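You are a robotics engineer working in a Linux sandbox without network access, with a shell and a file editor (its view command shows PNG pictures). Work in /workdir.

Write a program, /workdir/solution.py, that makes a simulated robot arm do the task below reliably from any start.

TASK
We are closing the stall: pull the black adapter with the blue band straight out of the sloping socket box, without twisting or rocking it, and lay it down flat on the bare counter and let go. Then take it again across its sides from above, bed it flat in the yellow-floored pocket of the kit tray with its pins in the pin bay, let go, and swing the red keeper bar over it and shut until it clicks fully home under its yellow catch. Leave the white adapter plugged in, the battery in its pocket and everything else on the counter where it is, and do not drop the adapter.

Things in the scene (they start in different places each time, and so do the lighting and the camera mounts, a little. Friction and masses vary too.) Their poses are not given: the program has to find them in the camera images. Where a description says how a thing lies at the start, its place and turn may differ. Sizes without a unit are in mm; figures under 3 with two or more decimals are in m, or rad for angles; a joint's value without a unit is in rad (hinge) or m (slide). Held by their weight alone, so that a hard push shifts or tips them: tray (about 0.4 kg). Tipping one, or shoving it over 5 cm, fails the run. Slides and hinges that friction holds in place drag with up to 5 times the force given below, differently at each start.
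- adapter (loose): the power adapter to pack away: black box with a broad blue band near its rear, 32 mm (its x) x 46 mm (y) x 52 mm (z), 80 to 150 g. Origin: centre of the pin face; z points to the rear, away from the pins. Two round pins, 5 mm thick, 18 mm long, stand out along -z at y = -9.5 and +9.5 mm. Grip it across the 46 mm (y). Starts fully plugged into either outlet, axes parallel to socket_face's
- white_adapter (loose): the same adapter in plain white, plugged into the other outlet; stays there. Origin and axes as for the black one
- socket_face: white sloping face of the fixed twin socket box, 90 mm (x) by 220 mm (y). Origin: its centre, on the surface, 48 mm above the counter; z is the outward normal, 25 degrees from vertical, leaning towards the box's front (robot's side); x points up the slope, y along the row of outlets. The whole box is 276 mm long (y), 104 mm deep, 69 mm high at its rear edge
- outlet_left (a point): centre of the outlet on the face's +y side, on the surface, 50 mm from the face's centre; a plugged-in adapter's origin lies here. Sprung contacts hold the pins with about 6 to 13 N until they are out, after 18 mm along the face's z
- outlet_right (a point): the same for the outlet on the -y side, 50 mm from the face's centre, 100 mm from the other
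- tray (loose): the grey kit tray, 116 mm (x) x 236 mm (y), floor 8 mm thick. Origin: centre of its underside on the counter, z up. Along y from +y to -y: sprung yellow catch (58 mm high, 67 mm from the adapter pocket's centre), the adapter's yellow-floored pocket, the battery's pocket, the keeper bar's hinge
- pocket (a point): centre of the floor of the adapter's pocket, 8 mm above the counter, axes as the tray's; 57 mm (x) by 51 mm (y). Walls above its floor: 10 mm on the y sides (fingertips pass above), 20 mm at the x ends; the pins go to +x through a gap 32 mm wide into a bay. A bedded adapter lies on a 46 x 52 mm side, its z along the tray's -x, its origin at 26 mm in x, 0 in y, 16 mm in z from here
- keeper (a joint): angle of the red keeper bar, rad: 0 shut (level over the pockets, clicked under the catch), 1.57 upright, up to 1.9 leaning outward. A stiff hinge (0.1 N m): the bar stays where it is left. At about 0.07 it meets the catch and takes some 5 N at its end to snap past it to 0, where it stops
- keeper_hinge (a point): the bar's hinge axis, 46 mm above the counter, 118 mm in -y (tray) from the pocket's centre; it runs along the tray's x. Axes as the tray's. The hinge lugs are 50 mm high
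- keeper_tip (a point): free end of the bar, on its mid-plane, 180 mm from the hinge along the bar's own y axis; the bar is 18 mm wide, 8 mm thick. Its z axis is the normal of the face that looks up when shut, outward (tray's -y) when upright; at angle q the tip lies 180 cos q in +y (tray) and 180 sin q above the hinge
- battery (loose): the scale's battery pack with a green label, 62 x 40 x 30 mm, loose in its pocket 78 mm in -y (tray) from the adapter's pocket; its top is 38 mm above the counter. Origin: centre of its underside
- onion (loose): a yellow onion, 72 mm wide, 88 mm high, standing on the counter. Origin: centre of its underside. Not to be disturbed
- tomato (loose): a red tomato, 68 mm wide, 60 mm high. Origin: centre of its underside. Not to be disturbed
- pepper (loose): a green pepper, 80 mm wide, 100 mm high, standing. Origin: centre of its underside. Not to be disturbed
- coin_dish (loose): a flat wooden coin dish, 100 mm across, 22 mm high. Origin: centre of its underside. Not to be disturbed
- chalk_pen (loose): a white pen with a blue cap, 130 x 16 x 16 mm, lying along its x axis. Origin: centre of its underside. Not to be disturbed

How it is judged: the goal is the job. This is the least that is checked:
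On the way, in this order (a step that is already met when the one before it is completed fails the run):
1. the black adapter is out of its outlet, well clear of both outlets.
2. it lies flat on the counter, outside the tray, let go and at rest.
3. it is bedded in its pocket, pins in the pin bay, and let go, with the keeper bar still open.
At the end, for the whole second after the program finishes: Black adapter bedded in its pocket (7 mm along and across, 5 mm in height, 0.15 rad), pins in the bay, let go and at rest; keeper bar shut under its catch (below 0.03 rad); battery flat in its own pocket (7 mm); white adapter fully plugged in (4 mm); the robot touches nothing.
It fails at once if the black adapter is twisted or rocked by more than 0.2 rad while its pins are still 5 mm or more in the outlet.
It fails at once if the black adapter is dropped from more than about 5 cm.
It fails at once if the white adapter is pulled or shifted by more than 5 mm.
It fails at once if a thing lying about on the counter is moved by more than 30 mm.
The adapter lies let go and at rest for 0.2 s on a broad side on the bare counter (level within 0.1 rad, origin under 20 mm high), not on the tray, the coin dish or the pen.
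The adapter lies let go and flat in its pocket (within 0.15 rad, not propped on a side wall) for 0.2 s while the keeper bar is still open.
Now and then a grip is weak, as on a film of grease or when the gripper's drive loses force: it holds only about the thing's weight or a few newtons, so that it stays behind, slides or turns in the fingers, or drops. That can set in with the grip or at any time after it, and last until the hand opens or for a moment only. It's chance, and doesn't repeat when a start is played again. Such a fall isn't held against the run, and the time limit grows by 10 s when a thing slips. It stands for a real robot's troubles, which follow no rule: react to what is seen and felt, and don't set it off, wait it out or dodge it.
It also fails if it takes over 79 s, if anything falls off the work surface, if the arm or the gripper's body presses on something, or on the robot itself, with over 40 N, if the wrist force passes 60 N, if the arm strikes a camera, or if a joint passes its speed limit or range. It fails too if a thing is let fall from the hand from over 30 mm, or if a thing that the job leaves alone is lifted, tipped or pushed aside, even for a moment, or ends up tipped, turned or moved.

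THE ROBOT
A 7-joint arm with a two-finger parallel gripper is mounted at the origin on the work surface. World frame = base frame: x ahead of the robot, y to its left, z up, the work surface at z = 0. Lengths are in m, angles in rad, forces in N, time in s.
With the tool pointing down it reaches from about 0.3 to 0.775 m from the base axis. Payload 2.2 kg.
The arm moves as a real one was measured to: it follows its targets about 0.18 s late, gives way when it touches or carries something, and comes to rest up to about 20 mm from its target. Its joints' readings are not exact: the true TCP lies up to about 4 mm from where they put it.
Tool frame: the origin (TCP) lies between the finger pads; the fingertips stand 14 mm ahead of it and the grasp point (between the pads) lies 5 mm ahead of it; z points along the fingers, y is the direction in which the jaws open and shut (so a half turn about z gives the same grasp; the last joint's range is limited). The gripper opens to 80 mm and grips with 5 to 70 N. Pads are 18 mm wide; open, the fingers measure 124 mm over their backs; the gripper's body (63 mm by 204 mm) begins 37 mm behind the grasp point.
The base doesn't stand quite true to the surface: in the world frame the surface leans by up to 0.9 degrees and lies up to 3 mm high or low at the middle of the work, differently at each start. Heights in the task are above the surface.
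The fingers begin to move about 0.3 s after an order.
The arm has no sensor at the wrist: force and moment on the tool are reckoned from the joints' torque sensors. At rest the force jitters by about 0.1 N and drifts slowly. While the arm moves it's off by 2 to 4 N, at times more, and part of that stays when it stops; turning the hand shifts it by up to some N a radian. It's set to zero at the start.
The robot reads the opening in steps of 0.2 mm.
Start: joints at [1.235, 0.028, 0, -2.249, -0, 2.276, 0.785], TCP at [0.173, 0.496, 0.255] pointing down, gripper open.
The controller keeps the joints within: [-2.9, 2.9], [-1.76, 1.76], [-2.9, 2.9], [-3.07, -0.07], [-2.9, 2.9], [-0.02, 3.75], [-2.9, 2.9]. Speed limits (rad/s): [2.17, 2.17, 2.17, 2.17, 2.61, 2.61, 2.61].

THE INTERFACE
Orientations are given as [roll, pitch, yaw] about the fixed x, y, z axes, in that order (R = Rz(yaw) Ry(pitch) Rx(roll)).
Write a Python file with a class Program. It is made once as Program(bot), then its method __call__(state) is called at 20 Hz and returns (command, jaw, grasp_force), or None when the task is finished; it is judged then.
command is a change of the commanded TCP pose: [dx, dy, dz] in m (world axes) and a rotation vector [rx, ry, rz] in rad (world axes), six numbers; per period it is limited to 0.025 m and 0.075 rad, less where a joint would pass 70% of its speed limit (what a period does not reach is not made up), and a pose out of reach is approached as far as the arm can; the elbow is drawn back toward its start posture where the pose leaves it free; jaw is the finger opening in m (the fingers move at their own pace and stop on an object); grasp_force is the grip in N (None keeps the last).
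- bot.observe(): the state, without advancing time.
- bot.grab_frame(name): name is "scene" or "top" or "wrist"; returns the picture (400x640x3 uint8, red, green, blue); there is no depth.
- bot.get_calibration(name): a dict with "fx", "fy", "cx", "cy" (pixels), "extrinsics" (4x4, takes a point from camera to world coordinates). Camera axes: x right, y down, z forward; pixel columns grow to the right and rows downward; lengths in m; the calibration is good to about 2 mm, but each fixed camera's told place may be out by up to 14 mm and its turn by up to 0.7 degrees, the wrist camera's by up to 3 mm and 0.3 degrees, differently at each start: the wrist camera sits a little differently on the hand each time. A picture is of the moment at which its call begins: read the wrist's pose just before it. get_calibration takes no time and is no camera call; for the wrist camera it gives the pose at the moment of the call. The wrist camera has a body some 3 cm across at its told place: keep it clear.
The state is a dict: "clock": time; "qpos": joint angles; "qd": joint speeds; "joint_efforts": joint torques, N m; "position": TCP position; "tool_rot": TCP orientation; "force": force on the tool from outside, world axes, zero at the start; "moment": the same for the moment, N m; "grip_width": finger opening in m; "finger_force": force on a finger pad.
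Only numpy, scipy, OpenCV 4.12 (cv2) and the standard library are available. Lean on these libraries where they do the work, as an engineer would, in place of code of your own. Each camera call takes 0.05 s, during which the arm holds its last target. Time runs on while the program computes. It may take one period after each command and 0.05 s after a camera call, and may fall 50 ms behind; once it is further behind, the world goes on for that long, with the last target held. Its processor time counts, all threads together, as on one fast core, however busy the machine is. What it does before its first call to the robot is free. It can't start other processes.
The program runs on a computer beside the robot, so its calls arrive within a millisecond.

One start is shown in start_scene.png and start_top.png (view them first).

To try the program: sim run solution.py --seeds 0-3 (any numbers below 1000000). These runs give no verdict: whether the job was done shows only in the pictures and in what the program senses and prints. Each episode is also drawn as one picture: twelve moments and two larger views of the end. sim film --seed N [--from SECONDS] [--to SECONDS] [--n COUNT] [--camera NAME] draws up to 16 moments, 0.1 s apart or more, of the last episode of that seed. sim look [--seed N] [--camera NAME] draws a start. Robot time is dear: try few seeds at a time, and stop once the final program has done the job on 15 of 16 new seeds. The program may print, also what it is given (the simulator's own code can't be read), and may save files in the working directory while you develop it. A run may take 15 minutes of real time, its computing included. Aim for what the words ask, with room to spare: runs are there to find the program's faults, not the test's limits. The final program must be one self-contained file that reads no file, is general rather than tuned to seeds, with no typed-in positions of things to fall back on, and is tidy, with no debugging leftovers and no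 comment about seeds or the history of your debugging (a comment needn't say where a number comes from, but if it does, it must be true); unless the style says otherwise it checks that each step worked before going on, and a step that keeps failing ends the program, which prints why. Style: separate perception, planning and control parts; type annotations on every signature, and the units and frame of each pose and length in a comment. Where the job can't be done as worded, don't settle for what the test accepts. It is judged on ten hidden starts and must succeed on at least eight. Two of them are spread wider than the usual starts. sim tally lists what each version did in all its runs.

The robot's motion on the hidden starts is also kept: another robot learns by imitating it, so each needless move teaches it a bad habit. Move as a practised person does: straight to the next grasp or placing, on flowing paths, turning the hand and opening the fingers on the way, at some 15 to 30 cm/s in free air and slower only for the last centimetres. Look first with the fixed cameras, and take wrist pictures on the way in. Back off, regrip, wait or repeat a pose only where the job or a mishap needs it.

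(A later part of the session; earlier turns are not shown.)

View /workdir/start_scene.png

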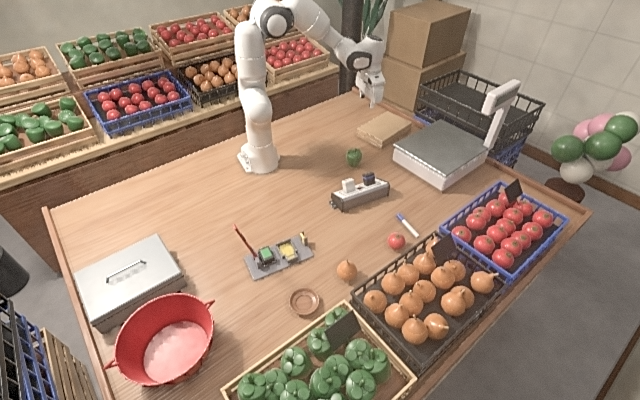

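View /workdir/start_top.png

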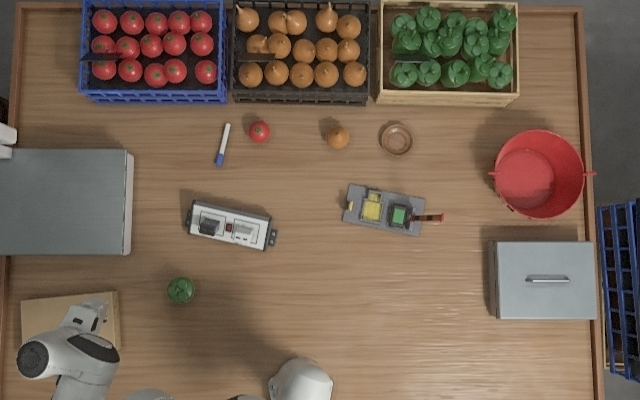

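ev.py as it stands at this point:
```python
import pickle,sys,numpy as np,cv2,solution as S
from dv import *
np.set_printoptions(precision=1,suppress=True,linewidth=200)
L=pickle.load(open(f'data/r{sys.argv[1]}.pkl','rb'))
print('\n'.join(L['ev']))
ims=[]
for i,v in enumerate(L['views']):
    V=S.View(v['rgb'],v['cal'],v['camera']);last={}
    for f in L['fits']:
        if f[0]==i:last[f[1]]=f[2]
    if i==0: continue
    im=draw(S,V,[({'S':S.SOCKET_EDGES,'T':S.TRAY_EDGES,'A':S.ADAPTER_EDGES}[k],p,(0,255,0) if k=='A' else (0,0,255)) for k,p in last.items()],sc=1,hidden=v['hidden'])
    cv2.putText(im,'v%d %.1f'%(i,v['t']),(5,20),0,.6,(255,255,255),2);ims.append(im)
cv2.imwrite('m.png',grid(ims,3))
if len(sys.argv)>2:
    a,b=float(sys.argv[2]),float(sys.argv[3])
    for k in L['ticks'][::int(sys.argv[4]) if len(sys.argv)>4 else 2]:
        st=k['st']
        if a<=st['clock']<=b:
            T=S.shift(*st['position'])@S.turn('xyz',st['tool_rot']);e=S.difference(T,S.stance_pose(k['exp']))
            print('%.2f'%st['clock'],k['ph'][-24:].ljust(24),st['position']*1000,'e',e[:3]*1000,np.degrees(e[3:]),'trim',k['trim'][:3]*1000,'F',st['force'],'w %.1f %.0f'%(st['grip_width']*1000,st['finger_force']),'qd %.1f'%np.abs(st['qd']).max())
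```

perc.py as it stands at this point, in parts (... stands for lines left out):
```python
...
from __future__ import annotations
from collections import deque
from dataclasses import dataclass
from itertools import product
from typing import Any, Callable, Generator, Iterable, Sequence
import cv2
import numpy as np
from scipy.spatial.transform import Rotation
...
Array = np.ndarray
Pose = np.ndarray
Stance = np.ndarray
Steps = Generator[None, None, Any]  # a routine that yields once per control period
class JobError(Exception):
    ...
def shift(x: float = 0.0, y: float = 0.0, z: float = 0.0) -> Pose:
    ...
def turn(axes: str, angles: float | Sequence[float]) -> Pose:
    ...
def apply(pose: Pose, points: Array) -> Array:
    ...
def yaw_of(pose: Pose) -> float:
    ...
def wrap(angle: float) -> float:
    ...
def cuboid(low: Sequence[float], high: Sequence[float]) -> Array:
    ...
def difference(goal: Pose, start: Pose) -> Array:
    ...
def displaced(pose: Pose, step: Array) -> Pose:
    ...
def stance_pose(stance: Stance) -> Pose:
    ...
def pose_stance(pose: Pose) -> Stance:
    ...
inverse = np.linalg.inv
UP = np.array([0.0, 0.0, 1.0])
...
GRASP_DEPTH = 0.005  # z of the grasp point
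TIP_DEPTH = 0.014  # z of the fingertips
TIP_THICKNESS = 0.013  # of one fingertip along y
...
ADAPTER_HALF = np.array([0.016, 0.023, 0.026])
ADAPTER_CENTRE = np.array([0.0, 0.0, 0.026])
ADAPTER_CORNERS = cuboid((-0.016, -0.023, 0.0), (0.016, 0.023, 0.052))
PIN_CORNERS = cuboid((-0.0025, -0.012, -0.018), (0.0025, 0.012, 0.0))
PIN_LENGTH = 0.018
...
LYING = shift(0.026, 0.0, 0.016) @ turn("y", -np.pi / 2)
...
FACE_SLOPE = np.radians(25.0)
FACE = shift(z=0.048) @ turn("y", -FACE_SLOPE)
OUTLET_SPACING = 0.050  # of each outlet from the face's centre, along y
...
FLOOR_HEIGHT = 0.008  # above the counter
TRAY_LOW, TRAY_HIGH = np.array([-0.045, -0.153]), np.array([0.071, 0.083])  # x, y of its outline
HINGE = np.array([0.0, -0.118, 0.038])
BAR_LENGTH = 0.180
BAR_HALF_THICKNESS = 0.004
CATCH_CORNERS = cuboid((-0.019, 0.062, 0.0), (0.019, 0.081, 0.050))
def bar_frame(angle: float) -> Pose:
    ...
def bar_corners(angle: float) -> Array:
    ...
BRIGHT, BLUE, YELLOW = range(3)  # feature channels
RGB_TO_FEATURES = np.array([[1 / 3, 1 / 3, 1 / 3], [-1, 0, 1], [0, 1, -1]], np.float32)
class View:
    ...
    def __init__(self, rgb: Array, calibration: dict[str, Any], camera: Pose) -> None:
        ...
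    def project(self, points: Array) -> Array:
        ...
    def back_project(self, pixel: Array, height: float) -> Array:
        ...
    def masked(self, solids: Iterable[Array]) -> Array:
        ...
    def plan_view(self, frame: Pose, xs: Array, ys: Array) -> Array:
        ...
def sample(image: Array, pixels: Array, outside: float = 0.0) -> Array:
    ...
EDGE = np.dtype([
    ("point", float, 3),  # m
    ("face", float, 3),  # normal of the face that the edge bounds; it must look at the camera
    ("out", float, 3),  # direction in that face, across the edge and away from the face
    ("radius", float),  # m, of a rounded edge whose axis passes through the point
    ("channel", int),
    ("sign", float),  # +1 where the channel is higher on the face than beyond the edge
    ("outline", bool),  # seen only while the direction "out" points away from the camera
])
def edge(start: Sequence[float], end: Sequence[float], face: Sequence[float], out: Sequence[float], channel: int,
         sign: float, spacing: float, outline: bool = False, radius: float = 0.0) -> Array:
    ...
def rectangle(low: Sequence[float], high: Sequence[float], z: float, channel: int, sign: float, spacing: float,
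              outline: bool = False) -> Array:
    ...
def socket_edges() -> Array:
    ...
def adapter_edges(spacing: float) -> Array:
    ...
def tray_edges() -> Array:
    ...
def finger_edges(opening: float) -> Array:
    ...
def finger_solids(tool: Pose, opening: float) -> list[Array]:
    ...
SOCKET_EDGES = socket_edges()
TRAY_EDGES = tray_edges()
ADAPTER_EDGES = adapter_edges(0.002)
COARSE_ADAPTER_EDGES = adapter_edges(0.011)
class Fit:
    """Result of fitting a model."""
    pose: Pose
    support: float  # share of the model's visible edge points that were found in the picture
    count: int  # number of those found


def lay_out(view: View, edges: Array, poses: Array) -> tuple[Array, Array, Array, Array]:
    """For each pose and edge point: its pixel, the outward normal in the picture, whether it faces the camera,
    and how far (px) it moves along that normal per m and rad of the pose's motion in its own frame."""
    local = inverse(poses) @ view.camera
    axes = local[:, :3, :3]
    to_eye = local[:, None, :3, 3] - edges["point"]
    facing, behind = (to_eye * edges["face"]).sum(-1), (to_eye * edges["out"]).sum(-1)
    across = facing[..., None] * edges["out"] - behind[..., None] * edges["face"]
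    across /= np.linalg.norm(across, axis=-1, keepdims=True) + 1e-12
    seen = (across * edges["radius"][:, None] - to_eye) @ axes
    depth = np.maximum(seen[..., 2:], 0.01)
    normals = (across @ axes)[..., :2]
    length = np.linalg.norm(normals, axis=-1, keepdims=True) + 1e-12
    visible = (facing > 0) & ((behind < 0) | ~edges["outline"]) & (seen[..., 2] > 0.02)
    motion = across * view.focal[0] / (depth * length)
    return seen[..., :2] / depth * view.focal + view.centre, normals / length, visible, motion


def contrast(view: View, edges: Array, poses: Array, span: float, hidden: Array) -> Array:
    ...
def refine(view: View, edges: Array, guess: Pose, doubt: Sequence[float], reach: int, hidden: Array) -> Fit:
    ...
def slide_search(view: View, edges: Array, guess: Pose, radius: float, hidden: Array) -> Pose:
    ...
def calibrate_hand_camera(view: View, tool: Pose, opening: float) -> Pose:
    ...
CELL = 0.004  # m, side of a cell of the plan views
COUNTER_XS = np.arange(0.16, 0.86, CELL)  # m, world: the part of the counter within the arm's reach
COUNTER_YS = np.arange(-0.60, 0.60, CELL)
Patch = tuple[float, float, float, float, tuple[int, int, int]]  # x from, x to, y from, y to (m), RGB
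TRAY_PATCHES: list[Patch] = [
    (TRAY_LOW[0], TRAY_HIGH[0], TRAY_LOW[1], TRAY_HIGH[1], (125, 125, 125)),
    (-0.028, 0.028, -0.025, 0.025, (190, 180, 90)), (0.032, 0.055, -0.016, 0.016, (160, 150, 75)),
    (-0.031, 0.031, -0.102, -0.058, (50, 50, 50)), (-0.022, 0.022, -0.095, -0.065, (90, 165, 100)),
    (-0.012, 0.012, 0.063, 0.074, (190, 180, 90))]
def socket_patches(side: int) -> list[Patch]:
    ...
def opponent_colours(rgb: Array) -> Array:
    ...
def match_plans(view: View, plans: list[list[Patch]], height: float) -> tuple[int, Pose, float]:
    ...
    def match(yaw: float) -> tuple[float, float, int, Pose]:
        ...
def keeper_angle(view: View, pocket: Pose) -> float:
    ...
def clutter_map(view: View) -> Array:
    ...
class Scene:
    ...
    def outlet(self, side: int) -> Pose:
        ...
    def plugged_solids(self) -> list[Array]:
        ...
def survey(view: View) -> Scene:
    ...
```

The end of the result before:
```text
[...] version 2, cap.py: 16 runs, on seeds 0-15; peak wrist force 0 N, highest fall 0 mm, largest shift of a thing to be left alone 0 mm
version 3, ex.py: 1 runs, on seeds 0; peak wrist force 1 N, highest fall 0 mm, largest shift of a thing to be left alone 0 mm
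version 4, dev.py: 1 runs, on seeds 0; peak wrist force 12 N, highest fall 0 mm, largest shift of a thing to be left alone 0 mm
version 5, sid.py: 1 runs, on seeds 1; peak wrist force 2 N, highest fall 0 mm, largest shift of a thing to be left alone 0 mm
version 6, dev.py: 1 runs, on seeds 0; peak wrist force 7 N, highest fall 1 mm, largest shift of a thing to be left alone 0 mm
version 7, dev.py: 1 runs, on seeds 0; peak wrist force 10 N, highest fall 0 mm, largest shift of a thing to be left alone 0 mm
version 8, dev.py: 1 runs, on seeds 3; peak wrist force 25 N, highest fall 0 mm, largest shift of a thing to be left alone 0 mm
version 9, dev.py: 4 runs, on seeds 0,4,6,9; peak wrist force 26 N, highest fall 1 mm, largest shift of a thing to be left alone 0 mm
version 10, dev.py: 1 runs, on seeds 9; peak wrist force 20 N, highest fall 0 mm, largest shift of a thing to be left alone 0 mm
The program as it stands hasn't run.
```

```bash
cd /workdir; python3 ev.py 9 15 23.5 2 | cut -c1-220 | tail -130; sed -n 215,240p src/b_perc.py | head -0; grep -n "def lay_out" -A22 src/b_perc.py; cat dv.py
```

View /workdir/m.png

```text
0.00 v0 keeper_angle 7ms 1.7399999999999964
0.00 == ['approach_socket']
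2.62 v1 update_socket 17ms True sup 0.99 n 144 [592.3 159.4  47.5] [ -2.  -24.9   8.3]
2.92 v2 update_socket 3ms True sup 0.96 n 136 [591.5 161.1  46.5] [ -2.7 -24.7   8.9]
2.92 == ['unplug']
3.27 v3 update_socket 1ms True sup 0.90 n 114 [591.4 162.3  46.8] [ -2.7 -24.7   9. ]
3.27 v3 plugged_adapter 6ms sup 0.87 n 111 [573.5 211.2  68. ] zaxis [-0.433 -0.021  0.901]
5.38 v4 plugged_adapter 2ms sup 0.84 n 36 [569.8 212.1  76.8] zaxis [-0.414 -0.012  0.91 ]
5.72 v5 held_adapter 7ms sup 0.94 n 72 [-0.1  0.1 10.4] zaxis [-0.771 -0.001 -0.636]
5.72 v5 choose_spot 10ms (array([ 0.419916  , -0.00839944,  1.28      ]), 0.11889260936182848)
5.72 == ['lay_down']
8.12 v6 held_adapter 6ms sup 0.96 n 74 [0.2 0.  9.7] zaxis [-0.765 -0.    -0.644]
9.72 v6 choose_top_grasp 2ms (False, 0.0)
10.68 == ['take']
10.97 v7 resting_adapter 11ms sup 0.81 n 136 [426.8  -6.5  15.2] zaxis [-0.289 -0.957  0.035]
12.53 == ['bed']
14.03 v8 held_adapter 10ms sup 0.78 n 56 [ 1.5  0.  10. ] zaxis [-1.     0.002 -0.005]
14.03 v8 update_tray 7ms True sup 0.64 n 89 [ 599.  -107.5    5.3] [-0.6  0.3 -8.3]
14.38 v9 held_adapter 6ms sup 0.79 n 57 [1.7 0.1 9.4] zaxis [-1.     0.003 -0.007]
14.38 v9 update_tray 0ms True sup 0.58 n 74 [ 599.1 -105.9    5.3] [-0.6  0.4 -7.9]
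14.78 v10 held_adapter 6ms sup 0.81 n 58 [1.6 0.  9.7] zaxis [-1.     0.003 -0.006]
14.78 v10 update_tray 4ms True sup 0.55 n 56 [ 599.  -106.3    5. ] [-0.6  0.7 -7.7]
16.82 v11 resting_adapter 5ms sup 0.77 n 80 [ 600.4 -107.4   22.7] zaxis [-0.992  0.126  0.009]
16.82 == ['approach_keeper']
18.68 v12 keeper_angle 1ms 1.7599999999999965
18.68 == ['shut_keeper']
24.68 v13 keeper_angle 15ms 0.12000000000000001
27.57 v14 keeper_angle 15ms 0.14
30.77 v15 keeper_angle 13ms 0.14
34.02 v16 keeper_angle 15ms 0.14
37.27 v17 keeper_angle 13ms 0.14
37.27 == []
15.03 bed/move/follow          [ 598.5 -102.8   56.9] e [ 0.6  2.3 -0.2] [ 0.5 -0.2 -0.3] trim [ 6.8 -4.2  2. ] F [-4.  -2.9 -1.1] w 45.6 50 qd 0.1
15.12 bed/move/follow          [ 598.6 -104.1   55.3] e [ 0.7  1.1 -0.5] [ 0.3 -0.1 -0.1] trim [ 6.5 -4.5  2. ] F [-3.8 -1.8 -1.1] w 45.6 50 qd 0.1
15.22 bed/touch_down/follow    [ 598.5 -105.6   53.8] e [ 0.6 -0.3  0.1] [ 0.1 -0.1  0.1] trim [ 6.4 -4.3  2. ] F [-3.4 -2.  -0.1] w 45.6 50 qd 0.1
15.32 bed/touch_down/follow    [ 598.  -106.6   51.3] e [ 0.1 -1.1  0.8] [ 0.  -0.   0.2] trim [ 6.4 -3.9  1.7] F [-3.5 -2.  -1.3] w 45.6 50 qd 0.1
15.43 bed/touch_down/follow    [ 597.7 -106.8   47.8] e [-0.2 -1.2  1.1] [ 0.1 -0.   0.1] trim [ 6.5 -3.6  1.3] F [-3.5 -1.9 -0.9] w 45.6 50 qd 0.1
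15.53 bed/touch_down/follow    [ 597.4 -106.8   43.6] e [-0.4 -1.1  0.8] [ 0.1 -0.  -0. ] trim [ 6.6 -3.3  1.1] F [-3.4 -3.4 -0.9] w 45.6 50 qd 0.1
15.62 bed/touch_down/follow    [ 597.3 -106.6   39.6] e [-0.5 -0.9  0.2] [ 0.1 -0.  -0.1] trim [ 6.7 -3.   1.1] F [-3.3 -3.2 -1.4] w 45.6 50 qd 0.1
15.72 bed/touch_down/follow    [ 597.4 -106.5   36. ] e [-0.4 -0.8 -0.3] [ 0.1 -0.  -0.2] trim [ 6.9 -2.8  1.2] F [-2.6 -2.7 -1.3] w 45.6 50 qd 0.1
15.82 bed/let_go/release/until [ 597.6 -106.4   33.4] e [-0.1 -0.6 -0.3] [ 0.1 -0.  -0.2] trim [ 6.9 -2.7  1.3] F [-6.  -1.2 10.2] w 45.6 50 qd 0.1
15.93 bed/let_go/release/until [ 598.7 -106.4   33.5] e [ 1.  -0.6  2.3] [ 0.  -0.2 -0.1] trim [ 6.9 -2.7  1.3] F [-3.6 -1.8  1.5] w 45.6 50 qd 0.1
16.02 bed/let_go/release/until [ 599.3 -106.9   33.9] e [ 1.7 -0.5  0.5] [-0.  -0.2 -0.1] trim [ 6.9 -2.7  1.3] F [-3.1 -2.3 -1.7] w 45.6 50 qd 0.1
16.12 bed/let_go/release/until [ 599.4 -107.1   33.8] e [ 1.8 -0.7  0.5] [-0.  -0.2 -0.1] trim [ 6.9 -2.7  1.3] F [-3.4 -1.6 -1.6] w 45.6 50 qd 0.1
16.23 bed/move/follow          [ 599.9 -107.2   34. ] e [ 2.3 -0.8  0.7] [-0.  -0.2 -0.1] trim [ 6.3 -2.5  1.1] F [-3.7 -1.8 -0.5] w 52.0 0 qd 0.1
16.32 bed/move/follow          [ 600.5 -107.7   34.4] e [ 2.9 -1.3  1.1] [-0.1 -0.3 -0.1] trim [ 5.3 -2.1  0.7] F [-4.1 -1.9 -0.7] w 57.2 0 qd 0.0
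16.43 bed/move/follow          [ 600.5 -107.9   34.3] e [ 2.9 -1.5  0.9] [-0.1 -0.3 -0. ] trim [ 4.6 -1.7  0.5] F [-4.  -2.1 -0.6] w 57.9 0 qd 0.1
16.52 bed/move/follow          [ 600.4 -107.6   34.1] e [ 2.8 -1.2  0.1] [-0.1 -0.2 -0. ] trim [ 3.8 -1.3  0.6] F [-4.  -2.3 -0.5] w 57.9 0 qd 0.1
16.62 bed/move/follow          [ 600.6 -107.    34.3] e [ 3.  -0.6 -2.2] [-0.1 -0.2  0. ] trim [ 2.9 -1.2  1.4] F [-4.2 -2.8 -1.6] w 58.1 0 qd 0.1
16.73 bed/move/follow          [ 601.4 -106.    36.6] e [ 3.8  0.4 -4.6] [-0.2 -0.3  0.1] trim [ 1.8 -1.3  2.9] F [-4.2 -3.4 -2.4] w 58.1 0 qd 0.1
16.82 approach_keeper/follow   [ 602.7 -104.8   43.2] e [ 4.9  1.2 -5.2] [-0.2 -0.3  0.2] trim [ 0.3 -1.7  4.6] F [-4.1 -3.2 -2.8] w 58.1 0 qd 0.2
16.98 approach_keeper/follow   [ 605.3 -103.1   61.8] e [ 6.8  0.8 -2.9] [-0.1 -0.2  0.1] trim [-2.  -2.1  4.9] F [-3.8 -4.  -3.4] w 58.1 0 qd 0.3
17.07 approach_keeper/follow   [ 606.8 -101.3   78.4] e [ 7.2 -0.3 -0.7] [-0.1 -0.1  0.4] trim [-4.1 -2.   4.3] F [-4.3 -4.4 -3.8] w 58.1 0 qd 0.4
17.18 approach_keeper/follow   [608.  -97.1  98.2] e [ 7.1 -0.3  2.6] [-0.2 -0.   0.4] trim [-6.1 -1.7  3.8] F [-2.7 -3.9 -3.9] w 58.1 0 qd 0.4
17.27 approach_keeper/follow   [608.3 -90.1 118.4] e [6. 1. 5.] [-0.2 -0.   0.3] trim [-7.8 -2.2  2.1] F [-3.6 -2.8 -3.1] w 52.4 0 qd 0.5
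17.38 approach_keeper/follow   [607.2 -83.8 137. ] e [3.8 1.3 5.6] [-0.2 -0.  -0.1] trim [-8.8 -2.6  0.4] F [-2.1 -3.3 -1.5] w 50.4 0 qd 0.8
17.48 approach_keeper/follow   [605.3 -80.4 152.3] e [1.1 0.3 4.7] [-0.1  0.  -0.4] trim [-8.9 -2.7 -1. ] F [-1.9 -1.2  0.3] w 49.9 0 qd 1.0
17.57 approach_keeper/follow   [603.4 -80.5 163.9] e [-1.2 -0.8  2.7] [-0.1  0.1 -0.5] trim [-8.5 -2.5 -1.7] F [-2.9 -2.2 -0.8] w 49.9 0 qd 1.1
17.68 approach_keeper/follow   [602.3 -83.1 173.2] e [-2.1 -1.4  0.5] [-0.1 -0.  -0.4] trim [-7.8 -2.1 -1.7] F [-2.1 -2.  -0.6] w 49.9 0 qd 1.1
17.77 approach_keeper/follow   [601.8 -86.7 182. ] e [-2.4 -1.6 -1. ] [-0.1 -0.2 -0.3] trim [-7.1 -1.6 -1.3] F [-2.  -1.5 -0. ] w 49.9 0 qd 1.2
17.88 approach_keeper/follow   [600.7 -90.  191.4] e [-3.1 -1.4 -1.9] [-0.1 -0.3 -0.1] trim [-6.2 -1.2 -0.7] F [-1.6 -1.4 -2.7] w 49.9 0 qd 1.1
17.98 approach_keeper/follow   [599.7 -92.9 201.8] e [-3.8 -0.8 -1.7] [-0.1 -0.3 -0. ] trim [-5.1 -1.  -0.2] F [-1.7 -0.7 -1.8] w 49.9 0 qd 1.1
18.07 approach_keeper/follow   [599.4 -95.8 212.9] e [-3.7 -0.1 -0.8] [-0.1 -0.2  0. ] trim [-4.  -1.  -0.1] F [ 0.1 -1.3 -2.2] w 49.9 0 qd 1.1
18.18 approach_keeper/follow   [ 599.3 -100.   223.4] e [-3.3 -0.  -0.1] [-0.1 -0.2 -0.1] trim [-3.1 -1.2 -0.1] F [-1.1  0.6 -1.4] w 49.9 0 qd 1.1
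18.27 approach_keeper/follow   [ 598.4 -108.2  231.1] e [-3.3 -1.1 -0.5] [-0.5 -0.  -0.3] trim [-2.2 -0.9 -0.1] F [-0.3  0.9 -0.8] w 49.9 0 qd 1.1
18.38 approach_keeper/follow   [ 596.8 -120.9  234.8] e [-3.3 -1.6 -1.7] [-0.8  0.1 -0.3] trim [-1.2 -0.5  0.4] F [-0.8  1.1 -1.4] w 49.9 0 qd 1.3
18.48 roach_keeper/move/follow [ 594.6 -137.6  236.5] e [-3.2 -1.5 -2. ] [-0.8  0.2 -0.1] trim [-0.4 -0.2  1. ] F [-0.   2.1 -3.6] w 49.9 0 qd 1.4
18.57 roach_keeper/move/follow [ 590.8 -156.9  238.6] e [-4.4 -1.6 -0.3] [-0.9  0.2  0.2] trim [0.9 0.3 1. ] F [ 0.7  1.4 -1.3] w 49.9 0 qd 1.4
18.68 shut_keeper/move/follow  [ 585.7 -176.7  240.1] e [-6.7 -1.5  1. ] [-0.9  0.7  0.3] trim [3.  0.7 0.6] F [-0.4  1.1 -2.9] w 49.9 0 qd 1.3
18.82 shut_keeper/move/follow  [ 581.5 -204.8  239.7] e [-6.7  0.6  1.8] [-0.9  1.1 -0.2] trim [5.4 1.4 0. ] F [-0.3  0.8 -0.5] w 49.9 0 qd 0.8
18.93 shut_keeper/arrive/until [ 580.6 -220.2  235.6] e [-5.   3.6  1.2] [-0.8  1.  -0.3] trim [ 6.8  1.2 -0.2] F [-1.8  0.7  0.7] w 49.9 0 qd 0.6
19.02 shut_keeper/arrive/until [ 580.8 -234.4  227.8] e [-2.9  3.8 -1. ] [-0.4  0.7 -0.4] trim [ 7.5 -0.3  0.1] F [-0.6 -1.2  0. ] w 49.9 0 qd 0.4
19.12 shut_keeper/arrive/until [ 580.9 -244.5  218.5] e [-1.6  2.6 -3.5] [ 0.   0.6 -0.3] trim [ 7.9 -0.8  1.3] F [-0.1 -1.1 -0.6] w 49.9 0 qd 0.3
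19.23 shut_keeper/close/until  [ 581.3 -250.2  211.3] e [-0.6  1.1 -4.6] [ 0.4  0.6 -0.2] trim [ 8.  -0.9  2.8] F [ 0.7 -0.4 -1.1] w 49.9 0 qd 0.2
19.32 shut_keeper/close/until  [ 582.3 -252.5  207.9] e [ 0.7  0.2 -3.9] [ 0.5  0.6 -0.1] trim [ 7.7 -0.9  3.9] F [ 0.9 -0.3 -1.8] w 49.9 0 qd 0.1
19.43 shut_keeper/close/until  [ 583.4 -252.6  207.8] e [ 1.8  0.5 -2. ] [ 0.4  0.4 -0. ] trim [ 7.2 -1.   4.4] F [ 0.3 -0.1 -1.7] w 49.9 0 qd 0.0
19.52 shut_keeper/close/until  [ 584.7 -252.   208.7] e [ 3.1  1.2 -0.7] [0.3 0.3 0.1] trim [ 6.2 -1.4  4.5] F [ 0.3 -0.6 -1.6] w 49.9 0 qd 0.0
19.62 shut_keeper/close/until  [ 585.4 -251.7  209. ] e [ 3.8  1.4 -0.3] [0.3 0.1 0.1] trim [ 5.  -1.8  4.6] F [ 0.1 -0.4 -1.7] w 43.8 0 qd 0.0
19.73 shut_keeper/close/until  [ 585.6 -252.3  209.2] e [ 4.   0.9 -0.2] [0.3 0.1 0. ] trim [ 3.9 -2.1  4.6] F [ 0.1 -0.5 -1.7] w 34.3 0 qd 0.0
19.82 shut_keeper/close/until  [ 585.4 -253.3  209.2] e [ 3.8 -0.1 -0.2] [ 0.2 -0.  -0. ] trim [ 2.8 -2.   4.7] F [ 0.4 -0.3 -1.6] w 24.3 0 qd 0.0
19.93 shut_keeper/close/until  [ 585.  -254.2  209.3] e [ 3.4 -1.  -0.1] [ 0.2 -0.  -0.1] trim [ 1.9 -1.6  4.7] F [ 0.8  0.9 -2.3] w 17.5 50 qd 0.0
20.02 shut_keeper/follow       [ 585.  -254.1  209.3] e [ 3.4 -1.  -0.1] [ 0.3 -0.1 -0.1] trim [ 0.9 -1.4  4.7] F [ 0.5  0.1 -3.6] w 17.5 50 qd 0.0
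20.12 shut_keeper/follow       [ 585.  -254.1  209.3] e [ 3.4 -0.9 -0.1] [ 0.3 -0.1 -0.1] trim [-0.1 -1.1  4.7] F [ 0.7 -0.2 -3.1] w 17.5 50 qd 0.0
20.23 shut_keeper/follow       [ 585.1 -254.   209.2] e [ 3.4 -0.9  0.1] [ 0.3 -0.1 -0.1] trim [-1.  -0.8  4.7] F [-0.5 -1.7 -0.9] w 17.5 50 qd 0.0
20.32 shut_keeper/follow       [ 585.  -253.7  209.2] e [ 3.2 -2.   1.1] [ 0.4 -0.3  0. ] trim [-1.9 -0.1  4.7] F [ 1.  -2.8  0.7] w 17.5 50 qd 0.2
20.43 shut_keeper/follow       [ 585.  -251.9  209.6] e [ 2.6 -4.6  2.9] [ 0.6 -0.7  0.2] trim [-2.6  1.5  4.7] F [ 0.  -3.8  3.2] w 17.5 50 qd 0.3
20.52 shut_keeper/follow       [ 586.1 -243.9  210.8] e [ 2.5 -5.2  5.1] [ 0.7 -0.8  0.1] trim [-3.3  3.1  4.7] F [-0.2 -6.7  3.9] w 17.5 50 qd 0.6
20.62 shut_keeper/follow       [ 588.1 -230.1  212. ] e [ 2.9 -3.1  6.5] [ 0.8 -0.7  0.1] trim [-4.2  3.9  4.7] F [ 0.5 -4.2  3.9] w 17.5 50 qd 0.9
20.73 shut_keeper/follow       [ 590.1 -213.8  212.1] e [3.1 0.4 6.8] [ 0.6 -0.8  0.1] trim [-5.1  3.6  4.7] F [ 2.2 -3.7  3. ] w 17.5 50 qd 1.0
20.82 shut_keeper/follow       [ 591.7 -197.4  210.4] e [3.  4.  6.4] [ 0.4 -0.8  0.4] trim [-5.9  2.2  4.7] F [ 1.3 -4.2  4.3] w 17.9 10 qd 1.0
20.93 shut_keeper/follow       [ 593.1 -182.7  207.6] e [2.8 6.1 5.7] [ 0.5 -0.9  0.5] trim [-6.7  0.3  4.7] F [ 2.7 -3.2  3.7] w 17.9 10 qd 1.0
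21.02 shut_keeper/follow       [ 594.5 -169.6  203.9] e [2.4 6.1 5.4] [ 0.8 -1.1  0.5] trim [-7.4 -1.5  4.7] F [ 2.9 -2.4  3. ] w 17.9 10 qd 0.8
21.12 shut_keeper/follow       [ 594.7 -157.4  199.6] e [0.8 4.5 5.5] [ 1.1 -1.2  0.7] trim [-7.5 -2.6  4.7] F [ 1.7 -2.   0.1] w 17.9 10 qd 0.4
21.23 shut_keeper/follow       [ 594.  -144.6  194.4] e [-1.8  2.7  6. ] [ 1.3 -1.1  0.9] trim [-6.9 -3.3  4.7] F [ 1.2 -1.2  0.2] w 17.9 10 qd 0.2
21.32 shut_keeper/follow       [ 593.7 -133.2  188.3] e [-3.9 -0.2  7. ] [ 0.7 -1.1  1.2] trim [-5.6 -3.1  4.7] F [ 1.5 -1.1  2.1] w 17.9 10 qd 0.2
21.43 shut_keeper/follow       [ 594.6 -121.5  180.2] e [-4.7 -1.7  7.6] [ 0.3 -1.1  1.2] trim [-4.2 -2.5  4.7] F [0.8 0.5 3.8] w 17.9 10 qd 0.3
21.52 shut_keeper/follow       [ 595.6 -109.5  170. ] e [-5.2 -1.6  7.7] [ 0.1 -1.1  0.9] trim [-2.7 -2.1  4.7] F [-0.2  2.1  3.2] w 17.9 10 qd 0.3
21.62 shut_keeper/follow       [596.6 -97.7 157.9] e [-5.4 -0.3  7.4] [ 0.  -0.9  0.6] trim [-1.1 -2.1  4.7] F [-0.8  1.6  3.2] w 17.9 10 qd 0.3
21.73 keeper/touch_down/follow [597.5 -86.7 144. ] e [-5.6  1.5  6.4] [-0.  -0.7  0.6] trim [ 0.5 -2.6  4.7] F [-2.7  1.9  3.1] w 17.9 10 qd 0.3
21.82 keeper/touch_down/follow [598.7 -77.8 130.4] e [-5.3  2.5  6.6] [-0.3 -0.5  0.8] trim [ 2.  -3.5  4.7] F [-2.5  2.6  5.2] w 17.5 50 qd 0.3
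21.93 keeper/touch_down/follow [599.8 -71.1 117.7] e [-4.9  2.8  8.4] [-0.5 -0.6  0.7] trim [ 3.4 -4.3  4.7] F [-3.1  3.2  4.9] w 17.5 50 qd 0.3
22.02 keeper/touch_down/follow [600.7 -65.9 105.3] e [-4.5  3.  10.2] [-0.6 -0.7  0.7] trim [ 4.6 -5.3  4.7] F [-1.4  2.9  4.8] w 17.5 50 qd 0.3
22.12 keeper/touch_down/follow [601.7 -62.6  94.4] e [-3.8  3.  11.4] [-0.6 -0.9  0.6] trim [ 5.7 -6.2  4.7] F [-1.4  4.1  4.6] w 17.5 50 qd 0.2
22.23 keeper/touch_down/follow [603.1 -61.8  86.3] e [-2.6  2.1 11.8] [-0.5 -0.9  0.5] trim [ 6.3 -6.7  4.7] F [-1.9  3.4  4.5] w 17.5 50 qd 0.2
22.32 keeper/touch_down/follow [604.4 -61.6  80.8] e [-1.3  1.4 11.9] [-0.4 -0.9  0.4] trim [ 6.6 -7.1  4.7] F [-2.5  2.6  3.9] w 17.5 50 qd 0.1
22.43 keeper/touch_down/follow [605.2 -61.6  76.8] e [-0.4  1.1 12.1] [-0.3 -0.8  0.3] trim [ 6.7 -7.4  4.7] F [-2.3  3.3  3.8] w 17.5 50 qd 0.1
22.52 keeper/touch_down/follow [605.8 -61.4  73.3] e [ 0.1  1.  12.5] [-0.2 -0.8  0.3] trim [ 6.6 -7.7  4.7] F [-1.5  3.1  4.2] w 17.5 50 qd 0.1
22.62 keeper/touch_down/follow [606.1 -61.2  69.7] e [ 0.5  0.8 13. ] [-0.1 -0.8  0.3] trim [ 6.5 -7.9  4.7] F [-1.5  2.5  4.6] w 17.5 50 qd 0.1
22.73 keeper/touch_down/follow [606.3 -61.   65.9] e [ 0.7  0.7 13.2] [-0.  -0.9  0.3] trim [ 6.2 -8.1  4.7] F [-1.4  2.5  4.4] w 17.5 50 qd 0.1
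22.82 keeper/touch_down/follow [606.5 -60.9  62. ] e [ 0.9  0.6 13.2] [ 0.  -0.9  0.3] trim [ 6.  -8.2  4.7] F [-1.4  2.3  5.1] w 17.5 50 qd 0.1
22.93 keeper/touch_down/follow [606.6 -61.   58. ] e [ 1.   0.3 13.2] [ 0.1 -1.   0.3] trim [ 5.7 -8.3  4.7] F [-1.7  2.5  4.6] w 17.5 50 qd 0.1
23.02 keeper/touch_down/follow [606.7 -61.2  53.9] e [ 1.1  0.2 13.1] [ 0.1 -1.   0.4] trim [ 5.4 -8.4  4.7] F [-3.5  3.3  9.9] w 17.5 50 qd 0.1
23.12 keeper/touch_down/follow [606.9 -61.2  52.7] e [ 1.3  0.1 16. ] [ 0.  -1.1  0.4] trim [ 5.  -8.4  4.7] F [-3.7  3.2  8.8] w 17.5 50 qd 0.0
23.23 _keeper/touch_down/until [607.  -61.3  52.6] e [ 1.4  0.  19.8] [-0.  -1.1  0.3] trim [ 4.6 -8.4  4.7] F [-4.3  3.5 10.1] w 17.5 50 qd 0.0
23.32 _keeper/touch_down/until [607.1 -61.3  51.4] e [ 1.4  0.  22.6] [-0.  -1.2  0.3] trim [ 4.2 -8.4  4.7] F [-3.6  3.6  9.8] w 17.5 50 qd 0.1
23.43 _keeper/touch_down/until [607.  -61.1  47.7] e [ 1.3  0.2 22.8] [-0.  -1.3  0.4] trim [ 3.8 -8.5  4.7] F [-1.2  4.3  5.8] w 17.5 50 qd 0.1
182:def lay_out(view: View, edges: Array, poses: Array) -> tuple[Array, Array, Array, Array]:
183-    """For each pose and edge point: its pixel, the outward normal in the picture, whether it faces the camera,
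184-    and how far (px) it moves along that normal per m and rad of the pose's motion in its own frame."""
185-    local = inverse(poses) @ view.camera
186-    axes = local[:, :3, :3]
187-    to_eye = local[:, None, :3, 3] - edges["point"]
188-    facing, behind = (to_eye * edges["face"]).sum(-1), (to_eye * edges["out"]).sum(-1)
189-    across = facing[..., None] * edges["out"] - behind[..., None] * edges["face"]
190-    across /= np.linalg.norm(across, axis=-1, keepdims=True) + 1e-12
191-    seen = (across * edges["radius"][:, None] - to_eye) @ axes
192-    depth = np.maximum(seen[..., 2:], 0.01)
193-    normals = (across @ axes)[..., :2]
194-    length = np.linalg.norm(normals, axis=-1, keepdims=True) + 1e-12
195-    visible = (facing > 0) & ((behind < 0) | ~edges["outline"]) & (seen[..., 2] > 0.02)
196-    motion = across * view.focal[0] / (depth * length)
197-    return seen[..., :2] / depth * view.focal + view.centre, normals / length, visible, motion
198-
199-
200-def contrast(view: View, edges: Array, poses: Array, span: float, hidden: Array) -> Array:
201-    """Score of each pose: how well the colours span px either side of its edges fit the model."""
202-    pixels, normals, visible, _ = lay_out(view, edges, poses)
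203-    visible &= sample(hidden, pixels, 1) == 0
204-    step = sample(view.features, pixels - span * normals) - sample(view.features, pixels + span * normals)
import numpy as np,cv2
def draw(S,view,items,crop=None,sc=2,hidden=None):
    im=cv2.resize(view.rgb[:,:,::-1],None,fx=sc,fy=sc,interpolation=cv2.INTER_CUBIC)
    for edges,pose,col in items:
        px,n,vis,_=[a[0] for a in S.lay_out(view,edges,pose[None])]
        if hidden is not None: vis&=S.sample(hidden,px[None],1)[0]==0
        for p in px[vis]: cv2.circle(im,tuple(np.round(((p+.5)*sc-.5)*16).astype(int)),16,col,-1,cv2.LINE_AA,4)
    if crop: im=im[crop[1]*sc:crop[3]*sc,crop[0]*sc:crop[2]*sc]
    return im
def grid(L,n):
    L=L+[np.zeros_like(L[0])]*(-len(L)%n);return np.vstack([np.hstack(L[i:i+n]) for i in range(0,len(L),n)])
```

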